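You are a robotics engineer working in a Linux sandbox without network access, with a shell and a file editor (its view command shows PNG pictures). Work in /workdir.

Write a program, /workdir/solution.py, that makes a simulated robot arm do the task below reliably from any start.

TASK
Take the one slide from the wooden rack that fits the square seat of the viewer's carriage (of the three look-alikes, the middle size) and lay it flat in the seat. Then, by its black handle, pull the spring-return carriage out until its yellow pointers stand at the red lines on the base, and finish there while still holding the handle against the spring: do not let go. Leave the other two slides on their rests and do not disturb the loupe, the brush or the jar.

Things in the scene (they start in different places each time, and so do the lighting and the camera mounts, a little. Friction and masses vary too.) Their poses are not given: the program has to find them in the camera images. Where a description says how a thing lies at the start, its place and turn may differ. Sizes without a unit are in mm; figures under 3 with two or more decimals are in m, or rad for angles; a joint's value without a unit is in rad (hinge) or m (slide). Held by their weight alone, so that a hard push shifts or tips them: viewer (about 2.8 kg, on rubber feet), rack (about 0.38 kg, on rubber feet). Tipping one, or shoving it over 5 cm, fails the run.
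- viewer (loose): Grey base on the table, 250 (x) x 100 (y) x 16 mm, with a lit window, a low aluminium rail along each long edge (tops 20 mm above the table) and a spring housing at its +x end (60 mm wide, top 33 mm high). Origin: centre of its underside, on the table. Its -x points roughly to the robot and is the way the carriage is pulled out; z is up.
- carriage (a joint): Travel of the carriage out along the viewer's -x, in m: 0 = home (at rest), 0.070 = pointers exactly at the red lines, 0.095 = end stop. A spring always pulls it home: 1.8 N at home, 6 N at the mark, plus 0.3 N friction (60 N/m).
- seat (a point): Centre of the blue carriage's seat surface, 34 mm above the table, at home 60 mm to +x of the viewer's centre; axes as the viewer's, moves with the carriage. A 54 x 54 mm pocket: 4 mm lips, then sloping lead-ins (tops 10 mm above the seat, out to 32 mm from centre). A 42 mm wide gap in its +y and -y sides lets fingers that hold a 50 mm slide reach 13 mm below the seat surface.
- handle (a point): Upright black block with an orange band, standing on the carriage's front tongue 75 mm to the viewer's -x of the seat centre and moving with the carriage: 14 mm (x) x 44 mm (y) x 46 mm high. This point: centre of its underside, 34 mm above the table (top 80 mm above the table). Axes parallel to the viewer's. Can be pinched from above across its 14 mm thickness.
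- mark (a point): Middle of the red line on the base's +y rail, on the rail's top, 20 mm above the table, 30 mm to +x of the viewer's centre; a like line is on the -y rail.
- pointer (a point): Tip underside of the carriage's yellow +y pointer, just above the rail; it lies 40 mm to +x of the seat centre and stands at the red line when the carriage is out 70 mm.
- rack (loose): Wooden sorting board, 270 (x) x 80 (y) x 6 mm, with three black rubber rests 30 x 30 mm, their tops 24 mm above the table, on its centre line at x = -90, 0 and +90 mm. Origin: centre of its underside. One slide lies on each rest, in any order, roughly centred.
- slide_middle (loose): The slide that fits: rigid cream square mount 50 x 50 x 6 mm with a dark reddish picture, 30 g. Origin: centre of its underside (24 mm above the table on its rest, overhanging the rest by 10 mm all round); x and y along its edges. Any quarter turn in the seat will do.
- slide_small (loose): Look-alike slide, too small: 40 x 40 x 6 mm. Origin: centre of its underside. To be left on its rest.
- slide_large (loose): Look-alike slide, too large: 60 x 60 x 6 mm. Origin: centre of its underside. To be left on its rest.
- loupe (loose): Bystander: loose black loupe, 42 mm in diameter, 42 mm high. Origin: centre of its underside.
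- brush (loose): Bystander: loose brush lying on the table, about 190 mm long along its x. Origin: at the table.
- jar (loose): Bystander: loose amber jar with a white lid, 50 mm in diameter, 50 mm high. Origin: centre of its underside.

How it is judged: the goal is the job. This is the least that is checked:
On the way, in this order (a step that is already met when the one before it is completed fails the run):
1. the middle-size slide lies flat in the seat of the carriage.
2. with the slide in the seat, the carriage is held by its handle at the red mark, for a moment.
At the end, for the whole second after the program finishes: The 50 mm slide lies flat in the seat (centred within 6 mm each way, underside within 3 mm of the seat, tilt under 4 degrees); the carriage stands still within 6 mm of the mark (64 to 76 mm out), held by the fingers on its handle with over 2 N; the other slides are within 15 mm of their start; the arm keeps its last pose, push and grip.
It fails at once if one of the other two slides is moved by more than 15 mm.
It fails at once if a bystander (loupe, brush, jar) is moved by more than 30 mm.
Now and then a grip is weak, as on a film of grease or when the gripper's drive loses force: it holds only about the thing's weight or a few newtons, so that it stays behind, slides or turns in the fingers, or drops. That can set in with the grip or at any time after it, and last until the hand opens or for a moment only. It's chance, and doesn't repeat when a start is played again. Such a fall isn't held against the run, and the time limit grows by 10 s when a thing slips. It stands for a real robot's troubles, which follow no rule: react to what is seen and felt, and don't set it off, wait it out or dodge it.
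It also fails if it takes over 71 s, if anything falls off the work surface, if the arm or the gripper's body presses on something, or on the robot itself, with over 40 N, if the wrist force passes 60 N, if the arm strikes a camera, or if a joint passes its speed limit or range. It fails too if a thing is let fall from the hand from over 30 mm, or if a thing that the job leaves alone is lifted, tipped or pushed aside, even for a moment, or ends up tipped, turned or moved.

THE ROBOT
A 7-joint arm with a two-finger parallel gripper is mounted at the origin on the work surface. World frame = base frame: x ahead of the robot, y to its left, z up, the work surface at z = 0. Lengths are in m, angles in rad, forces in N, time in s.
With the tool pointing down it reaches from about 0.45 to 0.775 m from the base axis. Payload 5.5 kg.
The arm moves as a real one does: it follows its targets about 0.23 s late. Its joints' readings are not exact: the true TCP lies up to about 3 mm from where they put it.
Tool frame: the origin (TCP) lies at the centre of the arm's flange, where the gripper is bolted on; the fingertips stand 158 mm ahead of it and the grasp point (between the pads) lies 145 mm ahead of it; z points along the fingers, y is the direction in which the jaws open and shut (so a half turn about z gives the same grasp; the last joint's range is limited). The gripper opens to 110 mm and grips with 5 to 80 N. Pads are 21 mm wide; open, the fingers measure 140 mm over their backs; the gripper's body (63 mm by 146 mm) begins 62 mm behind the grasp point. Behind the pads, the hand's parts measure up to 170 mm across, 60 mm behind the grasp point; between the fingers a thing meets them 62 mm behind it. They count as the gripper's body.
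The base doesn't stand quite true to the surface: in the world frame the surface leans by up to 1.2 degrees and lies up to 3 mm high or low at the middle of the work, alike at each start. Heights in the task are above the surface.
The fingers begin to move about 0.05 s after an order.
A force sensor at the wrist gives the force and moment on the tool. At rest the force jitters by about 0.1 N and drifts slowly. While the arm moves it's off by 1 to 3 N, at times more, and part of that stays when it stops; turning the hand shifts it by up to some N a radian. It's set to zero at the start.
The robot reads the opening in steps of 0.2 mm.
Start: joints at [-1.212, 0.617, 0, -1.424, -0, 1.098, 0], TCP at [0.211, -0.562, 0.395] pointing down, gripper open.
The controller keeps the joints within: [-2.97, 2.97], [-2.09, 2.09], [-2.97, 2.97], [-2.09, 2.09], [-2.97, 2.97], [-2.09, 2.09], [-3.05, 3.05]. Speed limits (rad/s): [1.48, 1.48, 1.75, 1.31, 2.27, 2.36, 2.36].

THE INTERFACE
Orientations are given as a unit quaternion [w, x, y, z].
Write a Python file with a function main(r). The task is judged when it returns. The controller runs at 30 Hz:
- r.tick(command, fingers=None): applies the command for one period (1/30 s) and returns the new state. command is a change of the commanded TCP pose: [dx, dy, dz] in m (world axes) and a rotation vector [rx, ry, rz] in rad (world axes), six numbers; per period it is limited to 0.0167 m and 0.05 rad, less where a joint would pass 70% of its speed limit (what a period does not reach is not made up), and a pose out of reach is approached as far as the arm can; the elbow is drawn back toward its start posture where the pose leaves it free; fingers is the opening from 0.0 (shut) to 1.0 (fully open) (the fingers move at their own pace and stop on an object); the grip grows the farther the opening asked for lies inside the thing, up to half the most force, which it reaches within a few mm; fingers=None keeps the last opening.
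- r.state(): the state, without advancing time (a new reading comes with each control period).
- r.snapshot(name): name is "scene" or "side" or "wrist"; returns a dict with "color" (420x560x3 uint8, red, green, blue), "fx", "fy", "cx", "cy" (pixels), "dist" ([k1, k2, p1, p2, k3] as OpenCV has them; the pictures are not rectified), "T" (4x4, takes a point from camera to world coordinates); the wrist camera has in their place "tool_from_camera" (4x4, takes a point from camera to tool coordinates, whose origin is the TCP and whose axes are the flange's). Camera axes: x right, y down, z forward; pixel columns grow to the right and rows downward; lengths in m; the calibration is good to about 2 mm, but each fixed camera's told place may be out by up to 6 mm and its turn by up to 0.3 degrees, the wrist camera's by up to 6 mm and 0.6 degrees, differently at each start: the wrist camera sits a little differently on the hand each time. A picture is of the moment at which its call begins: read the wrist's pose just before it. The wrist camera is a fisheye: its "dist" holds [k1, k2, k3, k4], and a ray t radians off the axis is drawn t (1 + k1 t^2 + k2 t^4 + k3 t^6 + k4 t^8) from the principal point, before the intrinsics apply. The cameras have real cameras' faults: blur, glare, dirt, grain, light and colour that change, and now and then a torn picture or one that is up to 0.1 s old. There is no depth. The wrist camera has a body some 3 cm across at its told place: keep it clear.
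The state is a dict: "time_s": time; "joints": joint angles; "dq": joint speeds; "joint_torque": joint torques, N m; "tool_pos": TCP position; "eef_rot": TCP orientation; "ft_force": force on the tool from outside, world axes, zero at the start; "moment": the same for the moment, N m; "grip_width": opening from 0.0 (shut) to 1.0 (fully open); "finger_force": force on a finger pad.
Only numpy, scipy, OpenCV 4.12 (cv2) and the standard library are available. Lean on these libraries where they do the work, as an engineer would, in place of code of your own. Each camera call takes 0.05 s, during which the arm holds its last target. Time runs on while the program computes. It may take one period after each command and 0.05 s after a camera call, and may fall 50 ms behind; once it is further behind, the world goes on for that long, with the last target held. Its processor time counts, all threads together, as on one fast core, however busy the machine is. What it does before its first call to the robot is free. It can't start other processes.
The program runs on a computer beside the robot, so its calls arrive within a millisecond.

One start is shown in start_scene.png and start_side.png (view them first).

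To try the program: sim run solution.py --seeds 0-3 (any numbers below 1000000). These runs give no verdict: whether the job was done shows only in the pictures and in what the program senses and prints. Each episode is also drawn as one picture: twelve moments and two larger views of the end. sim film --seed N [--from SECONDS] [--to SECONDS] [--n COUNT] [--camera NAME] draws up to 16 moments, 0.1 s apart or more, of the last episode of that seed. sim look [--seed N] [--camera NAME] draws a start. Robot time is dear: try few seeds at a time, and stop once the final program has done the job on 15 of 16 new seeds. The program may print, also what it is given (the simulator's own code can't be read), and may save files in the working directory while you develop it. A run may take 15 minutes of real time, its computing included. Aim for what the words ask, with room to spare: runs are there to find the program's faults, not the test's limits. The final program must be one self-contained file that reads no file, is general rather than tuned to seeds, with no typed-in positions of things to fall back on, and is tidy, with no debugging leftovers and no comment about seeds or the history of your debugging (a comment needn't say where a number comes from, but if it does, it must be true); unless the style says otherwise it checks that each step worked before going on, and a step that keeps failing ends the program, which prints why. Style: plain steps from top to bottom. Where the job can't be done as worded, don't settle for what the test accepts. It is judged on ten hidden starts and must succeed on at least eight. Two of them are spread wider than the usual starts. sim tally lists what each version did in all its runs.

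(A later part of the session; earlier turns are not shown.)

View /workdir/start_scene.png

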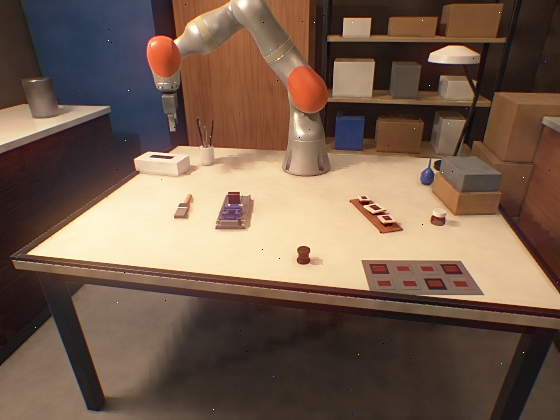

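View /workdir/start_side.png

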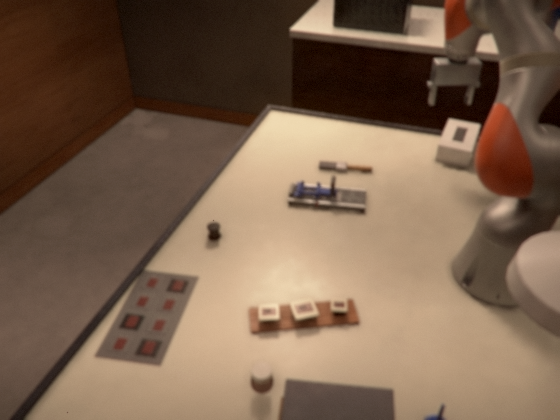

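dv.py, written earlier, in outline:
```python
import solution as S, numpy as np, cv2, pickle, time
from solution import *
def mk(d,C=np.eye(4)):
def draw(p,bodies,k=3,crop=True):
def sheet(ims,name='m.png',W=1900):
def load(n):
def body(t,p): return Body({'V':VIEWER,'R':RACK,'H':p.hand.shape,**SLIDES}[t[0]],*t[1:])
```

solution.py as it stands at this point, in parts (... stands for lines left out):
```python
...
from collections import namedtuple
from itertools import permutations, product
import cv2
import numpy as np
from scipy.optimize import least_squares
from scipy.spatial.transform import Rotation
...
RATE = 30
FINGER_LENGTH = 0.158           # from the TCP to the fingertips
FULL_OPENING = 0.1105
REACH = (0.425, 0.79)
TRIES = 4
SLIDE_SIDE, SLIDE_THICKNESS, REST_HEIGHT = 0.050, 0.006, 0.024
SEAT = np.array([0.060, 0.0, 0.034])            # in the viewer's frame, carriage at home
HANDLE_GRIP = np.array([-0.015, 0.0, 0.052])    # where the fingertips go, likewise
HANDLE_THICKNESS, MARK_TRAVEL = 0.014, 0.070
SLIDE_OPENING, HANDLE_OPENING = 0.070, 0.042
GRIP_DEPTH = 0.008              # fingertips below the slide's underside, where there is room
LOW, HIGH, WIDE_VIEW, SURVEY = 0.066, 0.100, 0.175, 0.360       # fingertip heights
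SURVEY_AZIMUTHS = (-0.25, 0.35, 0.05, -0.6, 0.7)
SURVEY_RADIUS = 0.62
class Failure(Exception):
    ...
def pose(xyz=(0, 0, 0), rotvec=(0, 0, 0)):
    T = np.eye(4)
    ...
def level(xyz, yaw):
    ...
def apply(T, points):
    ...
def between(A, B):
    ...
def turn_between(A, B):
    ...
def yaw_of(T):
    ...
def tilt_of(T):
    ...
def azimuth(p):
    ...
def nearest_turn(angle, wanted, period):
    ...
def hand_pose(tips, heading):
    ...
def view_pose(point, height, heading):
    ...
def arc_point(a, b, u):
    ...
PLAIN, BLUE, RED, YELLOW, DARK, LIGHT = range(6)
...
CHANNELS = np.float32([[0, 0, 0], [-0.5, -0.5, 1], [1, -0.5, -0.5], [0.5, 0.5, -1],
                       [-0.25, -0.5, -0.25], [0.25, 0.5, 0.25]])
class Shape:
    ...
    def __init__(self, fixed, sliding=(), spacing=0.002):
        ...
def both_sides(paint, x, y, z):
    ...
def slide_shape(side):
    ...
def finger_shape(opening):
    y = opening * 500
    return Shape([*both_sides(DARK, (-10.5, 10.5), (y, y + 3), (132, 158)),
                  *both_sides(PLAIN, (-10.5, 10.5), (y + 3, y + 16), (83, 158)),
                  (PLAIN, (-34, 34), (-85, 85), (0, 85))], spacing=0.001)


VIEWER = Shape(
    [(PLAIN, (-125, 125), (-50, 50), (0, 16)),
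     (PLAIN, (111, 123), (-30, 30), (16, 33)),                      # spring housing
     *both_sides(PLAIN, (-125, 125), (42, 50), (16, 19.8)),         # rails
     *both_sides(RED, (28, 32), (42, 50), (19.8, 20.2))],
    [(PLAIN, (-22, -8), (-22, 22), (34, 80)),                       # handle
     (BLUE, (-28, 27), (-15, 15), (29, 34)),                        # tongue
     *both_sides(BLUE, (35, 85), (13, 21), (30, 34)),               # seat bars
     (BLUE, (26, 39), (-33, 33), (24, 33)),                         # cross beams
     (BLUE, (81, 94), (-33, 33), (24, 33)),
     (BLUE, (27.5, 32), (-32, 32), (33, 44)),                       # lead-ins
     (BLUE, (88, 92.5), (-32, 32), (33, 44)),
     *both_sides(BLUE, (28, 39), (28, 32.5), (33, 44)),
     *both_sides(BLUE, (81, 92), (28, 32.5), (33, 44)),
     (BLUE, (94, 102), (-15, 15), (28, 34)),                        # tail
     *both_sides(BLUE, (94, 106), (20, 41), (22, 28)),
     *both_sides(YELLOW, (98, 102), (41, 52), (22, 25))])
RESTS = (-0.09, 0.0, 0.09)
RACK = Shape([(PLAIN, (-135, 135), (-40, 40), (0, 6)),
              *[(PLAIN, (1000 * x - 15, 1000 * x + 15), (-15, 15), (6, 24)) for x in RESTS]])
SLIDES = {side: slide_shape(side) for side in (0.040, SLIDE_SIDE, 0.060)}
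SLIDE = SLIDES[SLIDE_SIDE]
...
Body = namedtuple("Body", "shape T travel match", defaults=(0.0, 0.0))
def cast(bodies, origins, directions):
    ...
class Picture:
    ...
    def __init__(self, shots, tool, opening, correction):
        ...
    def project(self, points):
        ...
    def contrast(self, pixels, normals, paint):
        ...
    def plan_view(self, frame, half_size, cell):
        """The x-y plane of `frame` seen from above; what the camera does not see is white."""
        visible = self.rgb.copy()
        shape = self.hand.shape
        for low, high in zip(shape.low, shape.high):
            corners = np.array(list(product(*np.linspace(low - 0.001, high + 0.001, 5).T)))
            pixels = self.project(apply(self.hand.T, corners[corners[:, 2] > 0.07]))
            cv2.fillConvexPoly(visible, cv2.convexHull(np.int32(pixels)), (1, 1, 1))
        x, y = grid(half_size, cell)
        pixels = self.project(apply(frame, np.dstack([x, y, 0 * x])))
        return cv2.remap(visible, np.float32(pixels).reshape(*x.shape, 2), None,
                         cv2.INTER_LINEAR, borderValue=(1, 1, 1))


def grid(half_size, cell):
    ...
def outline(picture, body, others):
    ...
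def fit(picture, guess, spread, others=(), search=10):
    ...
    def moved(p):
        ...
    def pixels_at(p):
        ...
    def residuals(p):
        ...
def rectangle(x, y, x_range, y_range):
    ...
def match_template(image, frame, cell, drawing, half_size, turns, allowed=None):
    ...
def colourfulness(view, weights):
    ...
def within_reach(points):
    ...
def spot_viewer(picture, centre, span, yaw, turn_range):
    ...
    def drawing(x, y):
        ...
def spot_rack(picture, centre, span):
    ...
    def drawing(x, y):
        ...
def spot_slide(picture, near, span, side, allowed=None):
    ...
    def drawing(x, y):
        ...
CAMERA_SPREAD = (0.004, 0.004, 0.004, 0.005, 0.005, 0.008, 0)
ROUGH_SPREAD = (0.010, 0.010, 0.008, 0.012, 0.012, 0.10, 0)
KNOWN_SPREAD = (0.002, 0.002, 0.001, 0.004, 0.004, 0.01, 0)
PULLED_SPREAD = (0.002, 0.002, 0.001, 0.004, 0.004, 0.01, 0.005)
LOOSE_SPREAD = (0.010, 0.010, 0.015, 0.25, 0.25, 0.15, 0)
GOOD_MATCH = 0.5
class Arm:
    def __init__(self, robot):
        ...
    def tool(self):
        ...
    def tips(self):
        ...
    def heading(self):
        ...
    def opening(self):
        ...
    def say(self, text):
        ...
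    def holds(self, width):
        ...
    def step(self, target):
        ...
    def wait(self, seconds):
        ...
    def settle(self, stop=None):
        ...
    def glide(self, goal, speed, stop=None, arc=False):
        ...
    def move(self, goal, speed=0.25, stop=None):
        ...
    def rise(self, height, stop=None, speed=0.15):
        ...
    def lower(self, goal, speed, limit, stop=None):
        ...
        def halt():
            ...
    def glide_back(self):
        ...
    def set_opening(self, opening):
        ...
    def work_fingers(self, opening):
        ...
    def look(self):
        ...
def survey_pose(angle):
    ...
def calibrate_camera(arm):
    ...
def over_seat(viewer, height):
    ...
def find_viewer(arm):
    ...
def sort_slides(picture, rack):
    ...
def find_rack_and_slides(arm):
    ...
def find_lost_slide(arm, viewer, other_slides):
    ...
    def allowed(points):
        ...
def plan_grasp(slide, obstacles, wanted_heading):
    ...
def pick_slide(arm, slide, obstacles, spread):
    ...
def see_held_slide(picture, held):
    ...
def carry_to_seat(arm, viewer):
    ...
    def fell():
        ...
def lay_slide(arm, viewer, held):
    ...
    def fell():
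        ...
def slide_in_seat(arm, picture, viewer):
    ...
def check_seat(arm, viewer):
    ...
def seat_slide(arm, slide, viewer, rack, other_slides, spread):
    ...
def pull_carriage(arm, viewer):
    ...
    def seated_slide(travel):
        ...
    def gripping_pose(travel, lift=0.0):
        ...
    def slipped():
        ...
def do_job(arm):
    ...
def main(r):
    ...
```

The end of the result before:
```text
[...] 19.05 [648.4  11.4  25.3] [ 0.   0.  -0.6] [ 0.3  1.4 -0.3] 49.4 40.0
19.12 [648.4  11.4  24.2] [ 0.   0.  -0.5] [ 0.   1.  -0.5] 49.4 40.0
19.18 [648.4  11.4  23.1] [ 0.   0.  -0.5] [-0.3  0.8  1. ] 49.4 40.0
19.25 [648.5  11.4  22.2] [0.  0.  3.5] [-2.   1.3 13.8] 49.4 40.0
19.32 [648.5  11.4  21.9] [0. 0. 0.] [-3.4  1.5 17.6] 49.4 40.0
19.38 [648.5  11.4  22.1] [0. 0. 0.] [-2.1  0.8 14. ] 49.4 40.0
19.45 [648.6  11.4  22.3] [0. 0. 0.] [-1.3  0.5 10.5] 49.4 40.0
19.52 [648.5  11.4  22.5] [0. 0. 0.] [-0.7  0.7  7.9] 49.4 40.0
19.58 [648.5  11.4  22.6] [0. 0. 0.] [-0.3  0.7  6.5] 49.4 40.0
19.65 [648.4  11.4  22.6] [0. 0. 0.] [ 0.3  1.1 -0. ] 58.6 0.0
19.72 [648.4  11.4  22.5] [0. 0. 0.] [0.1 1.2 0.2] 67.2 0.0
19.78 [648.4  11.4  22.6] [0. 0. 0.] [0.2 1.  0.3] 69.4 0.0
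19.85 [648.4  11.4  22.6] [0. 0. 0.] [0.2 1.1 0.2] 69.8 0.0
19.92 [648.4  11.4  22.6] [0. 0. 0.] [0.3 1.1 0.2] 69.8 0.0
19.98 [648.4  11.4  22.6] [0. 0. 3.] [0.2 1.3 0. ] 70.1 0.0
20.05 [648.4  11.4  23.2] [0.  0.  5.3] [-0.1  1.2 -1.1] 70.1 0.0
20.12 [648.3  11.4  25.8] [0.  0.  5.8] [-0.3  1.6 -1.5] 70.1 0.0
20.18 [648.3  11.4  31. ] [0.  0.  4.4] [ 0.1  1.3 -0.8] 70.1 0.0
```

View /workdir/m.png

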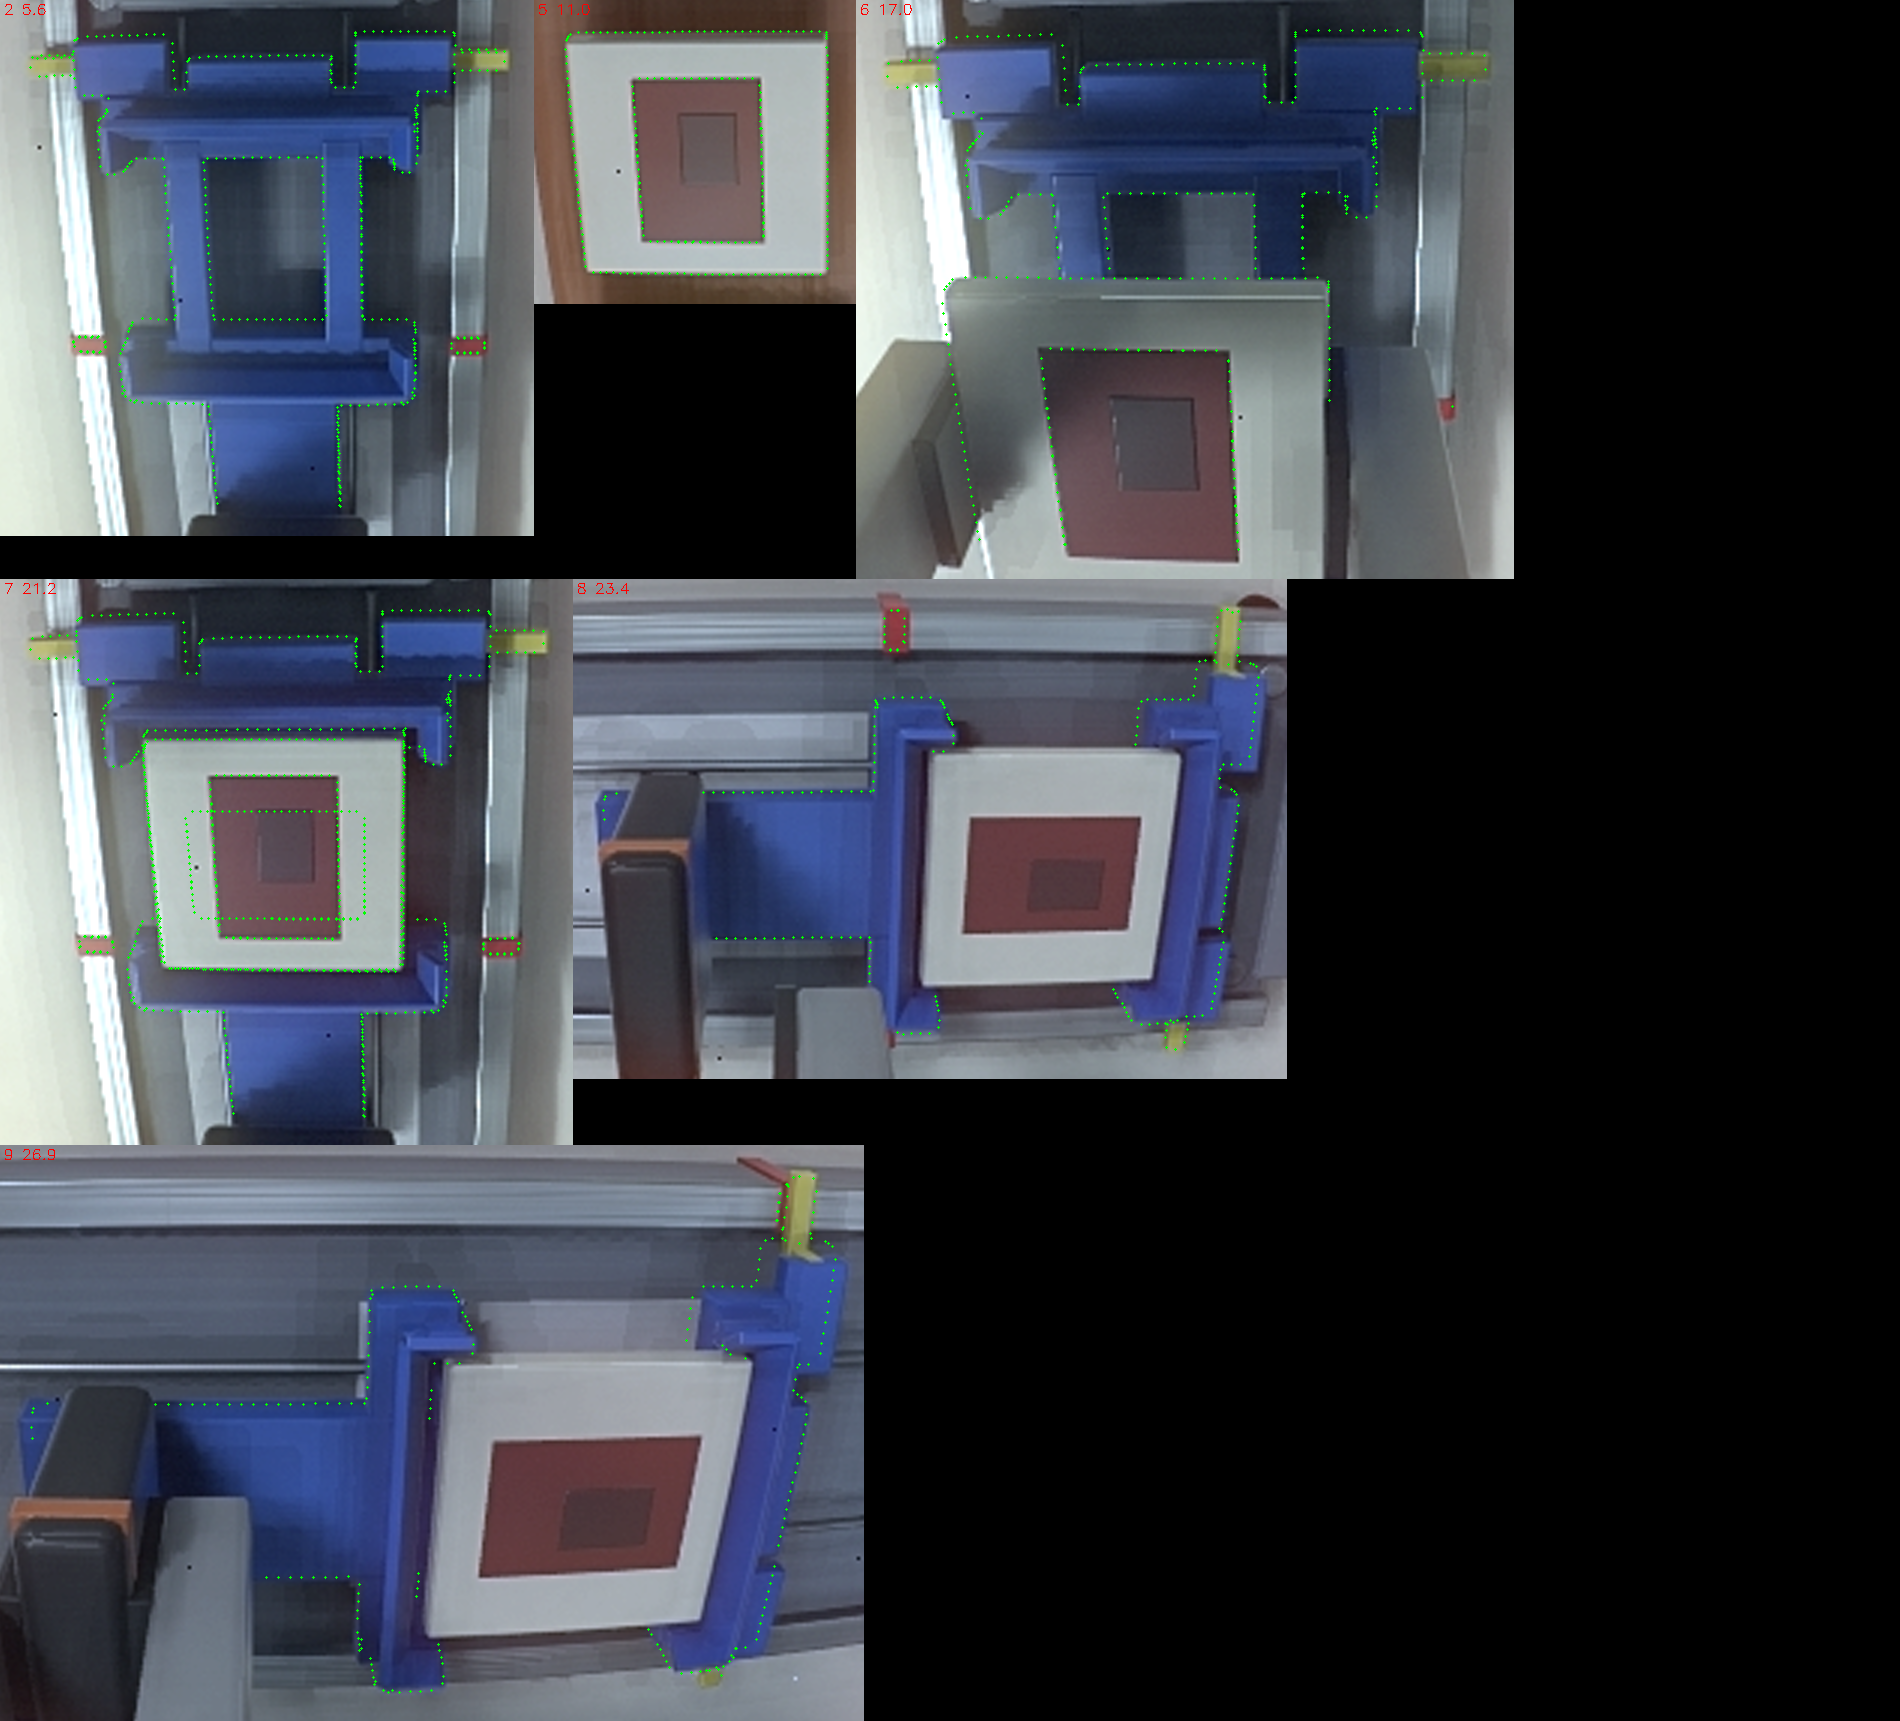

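```bash
cd /workdir; sed -i 's/(PLAIN, (-34, 34), (-85, 85), (0, 85))/(PLAIN, (-32, 32), (-85, 85), (0, 77))/; s/corners\[:, 2\] > 0.07\]/corners[:, 2] > 0.05]/' solution.py
cat > mf.py <<'E'
from dv import *
import glob
P0=dict(mw=2,my=42,tx=-29,ty=15,tz0=29,tz1=34,by0=13,by1=21,bz0=30,cx0=21,cx1=34,cy=33,cz0=24,cz1=33,lx0=28,lx1=32.5,ly=32,lz=44,kx0=21,ky0=28,ky1=32.5,ax=102,ay=15,az0=28,az1=34,wx0=95,wx1=106,wy0=20,wy1=41,wz0=24,wz1=28,pw=2,py=52,pz0=22,pz1=25)
def boxes(v):
    g=type('g',(),dict(zip(P0,v)))
    return ([(PLAIN,(-125,125),(-50,50),(0,16)),(PLAIN,(111,123),(-30,30),(16,33)),*both_sides(PLAIN,(-125,125),(42,50),(16,19.8)),
     *both_sides(RED,(30-g.mw,30+g.mw),(g.my,50.3),(19.8,20.2)),*both_sides(RED,(30-g.mw,30+g.mw),(50,50.3),(4,19.8))],
    [(PLAIN,(-22,-8),(-22,22),(34,80)),(BLUE,(g.tx,27),(-g.ty,g.ty),(g.tz0,g.tz1)),*both_sides(BLUE,(35,85),(g.by0,g.by1),(g.bz0,34)),
     *[(BLUE,(60+s*g.cx0,60+s*g.cx1),(-g.cy,g.cy),(g.cz0,g.cz1)) for s in(-1,1)],
     *[(BLUE,(60+s*g.lx0,60+s*g.lx1),(-g.ly,g.ly),(33,g.lz)) for s in(-1,1)],
     *[b for s in(-1,1) for b in both_sides(BLUE,(60+s*g.kx0,60+s*32),(g.ky0,g.ky1),(33,g.lz))],
     (BLUE,(94,g.ax),(-g.ay,g.ay),(g.az0,g.az1)),*both_sides(BLUE,(g.wx0,g.wx1),(g.wy0,g.wy1),(g.wz0,g.wz1)),*both_sides(YELLOW,(100-g.pw,100+g.pw),(g.wy1,g.py),(g.pz0,g.pz1))])
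def lohi(v):
    a,b=boxes(v);r=np.sort(np.array([x[1:] for x in a+b],float))/1000;return r[...,0],r[...,1]
views=[]
for n in glob.glob('d/L*.pkl'):
    L=load(n)
    for f in L['fits']:
        if f[5][0]=='V' and f[5][3]>.4:
            p=L['P'][f[0]];views.append([p,f[5][1],f[5][2],[body(o,p) for o in f[3]]])
L,_=pickle.load(open('d/ex2.pkl','rb'));L=L[2:];p=mk(L[0]);C=between(fit(p,p.hand,CAMERA_SPREAD,search=24).T,p.hand.T)
for i in (4,5,6,7):
    p=mk(L[i],C);views.append([p,fit(p,Body(VIEWER,level((.544,-.176,-.003),-.347)),ROUGH_SPREAD,[p.hand]).T,0,[p.hand]])
v0=np.array(list(P0.values()),float);v=v0.copy();n=len(v);T0=[w[1] for w in views];q=np.zeros((len(views),6))
for it,reach in enumerate((4,4,3,3,2.5,2.5)):
    sh=Shape(*boxes(v));D=[]
    for (p,_,tr,o),T,d in zip(views,T0,q):
        b=Body(sh,T@pose(d[:3]/1000,d[3:]/200),tr);i,nr=outline(p,b,o);ow=sh.owner[i]
        px=p.project(apply(b.T,sh.points[i]+tr*sh.slide[ow]));st=np.linspace(-reach,reach,41);t=px[:,None]+st[:,None]*nr[:,None];sc=p.contrast(t,nr,sh.paint[ow]);be=sc.argmax(1);ok=(sc.max(1)>.03)&(be>0)&(be<40)
        D.append((((sh.points[i]-sh.low[ow])/(sh.high-sh.low)[ow])[ok],ow[ok],nr[ok],t[np.arange(len(i)),be][ok]))
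    def res(x):
        lo,hi=lohi(x[:n]);o=[]
        for (p,_,tr,_),T,d,(fr,ow,nr,tg) in zip(views,T0,x[n:].reshape(-1,6),D):
            m=((p.project(apply(T@pose(d[:3]/1000,d[3:]/200),lo[ow]+fr*(hi-lo)[ow]+tr*sh.slide[ow]))-tg)*nr).sum(1);o.append(np.sign(m)*np.sqrt(np.log1p(m*m))*np.where(np.isin(sh.paint[ow],(RED,YELLOW)),1.5,1))
        return np.r_[np.concatenate(o),(x[:n]-v0)/1.5,(x[n:].reshape(-1,6)*[.5,.5,1,3,3,1]).ravel()]
    s=least_squares(res,np.r_[v,q.ravel()],max_nfev=6);v=s.x[:n];q=s.x[n:].reshape(-1,6);print(s.cost/len(s.fun))
print({k:round(float(x),1) for k,x in zip(P0,v)});print(q.round(1))
sh=Shape(*boxes(v));ims=[]
for (p,_,tr,o),T,d in zip(views,T0,q):
    b=fit(p,Body(sh,T,tr),ROUGH_SPREAD,o);print(round(b.match,2),b.T[:3,3],turn_between(np.eye(4),b.T));ims.append(draw(p,[(b,o)],3))
sheet(ims[:5]+ims[-4:])
E
python3 mf.py
```

View /workdir/m.png

```text
0.15752300662490634
0.1404498989826779
0.12697473595718672
0.12577270511149743
0.11360843504080233
0.11735621304488157
{'mw': 2.5, 'my': 41.6, 'tx': -30.0, 'ty': 14.9, 'tz0': 26.5, 'tz1': 34.0, 'by0': 12.9, 'by1': 21.1, 'bz0': 30.4, 'cx0': 21.3, 'cx1': 34.6, 'cy': 33.6, 'cz0': 26.9, 'cz1': 33.7, 'lx0': 28.6, 'lx1': 32.0, 'ly': 32.1, 'lz': 43.3, 'kx0': 21.3, 'ky0': 27.2, 'ky1': 32.1, 'ax': 102.2, 'ay': 15.0, 'az0': 33.1, 'az1': 33.2, 'wx0': 93.7, 'wx1': 106.3, 'wy0': 19.8, 'wy1': 40.0, 'wz0': 31.1, 'wz1': 31.1, 'pw': 2.3, 'py': 53.0, 'pz0': 22.8, 'pz1': 22.8}
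[[ 0.  -0.   0.7  0.1  0.  -0. ]
 [-0.   0.   0.1  0.  -0.   0.1]
 [-0.2  0.   0.7  0.   0.1 -0. ]
 [ 0.3 -0.3  0.1  0.  -0.1  0.2]
 [ 0.2 -0.   0.6 -0.1  0.   0. ]
 [ 0.2 -0.1  0.7 -0.1 -0.   0.4]
 [ 0.4 -0.1  1.  -0.1 -0.   0. ]
 [ 0.3  0.2  0.7 -0.1 -0.1 -0.6]
 [ 1.  -0.2  1.8 -0.3 -0.2 -0.1]
 [-0.  -0.1  0.3 -0.3  0.1  0.5]
 [ 0.2 -0.3  0.7 -0.4  0.   0.4]
 [ 0.4  0.   1.  -0.1  0.1 -0.2]
 [ 0.2 -0.   0.6 -0.3  0.1 -0.1]
 [ 0.1 -1.2 -2.8 -0.   0.6  0.7]
 [-0.1  0.1  0.2 -0.1  0.1 -0.6]]
0.93 [ 0.6031 -0.0003 -0.0028] [0.0072 0.0066 0.3082]
0.92 [ 0.6033 -0.0006 -0.0037] [0.0071 0.0037 0.3097]
0.93 [ 0.6033 -0.0005 -0.0028] [0.0068 0.0057 0.3077]
0.94 [ 0.6029 -0.0008 -0.0036] [0.0068 0.0028 0.3098]
0.87 [ 0.6024 -0.0018 -0.0034] [0.0052 0.0077 0.3077]
0.87 [ 0.6025 -0.0018 -0.0034] [0.0048 0.0062 0.3081]
0.96 [ 0.544  -0.1761 -0.0029] [ 0.0063  0.0061 -0.3472]
0.96 [ 0.5439 -0.1767 -0.0033] [ 0.0064  0.0066 -0.3486]
0.97 [ 0.544  -0.1764 -0.003 ] [ 0.0045  0.0061 -0.3478]
0.91 [ 0.5427 -0.177  -0.0042] [ 0.0016  0.008  -0.3448]
0.86 [ 0.5418 -0.1773 -0.004 ] [ 0.004   0.0088 -0.3474]
0.99 [ 0.5446 -0.1758 -0.0023] [ 0.0044  0.0069 -0.3463]
0.95 [ 0.5444 -0.1765 -0.0031] [ 0.0062  0.0012 -0.3477]
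0.9 [ 0.5426 -0.1765 -0.0036] [ 0.0001  0.0072 -0.3434]
0.95 [ 0.5448 -0.1773 -0.0045] [-0.0006 -0.0043 -0.3515]
```

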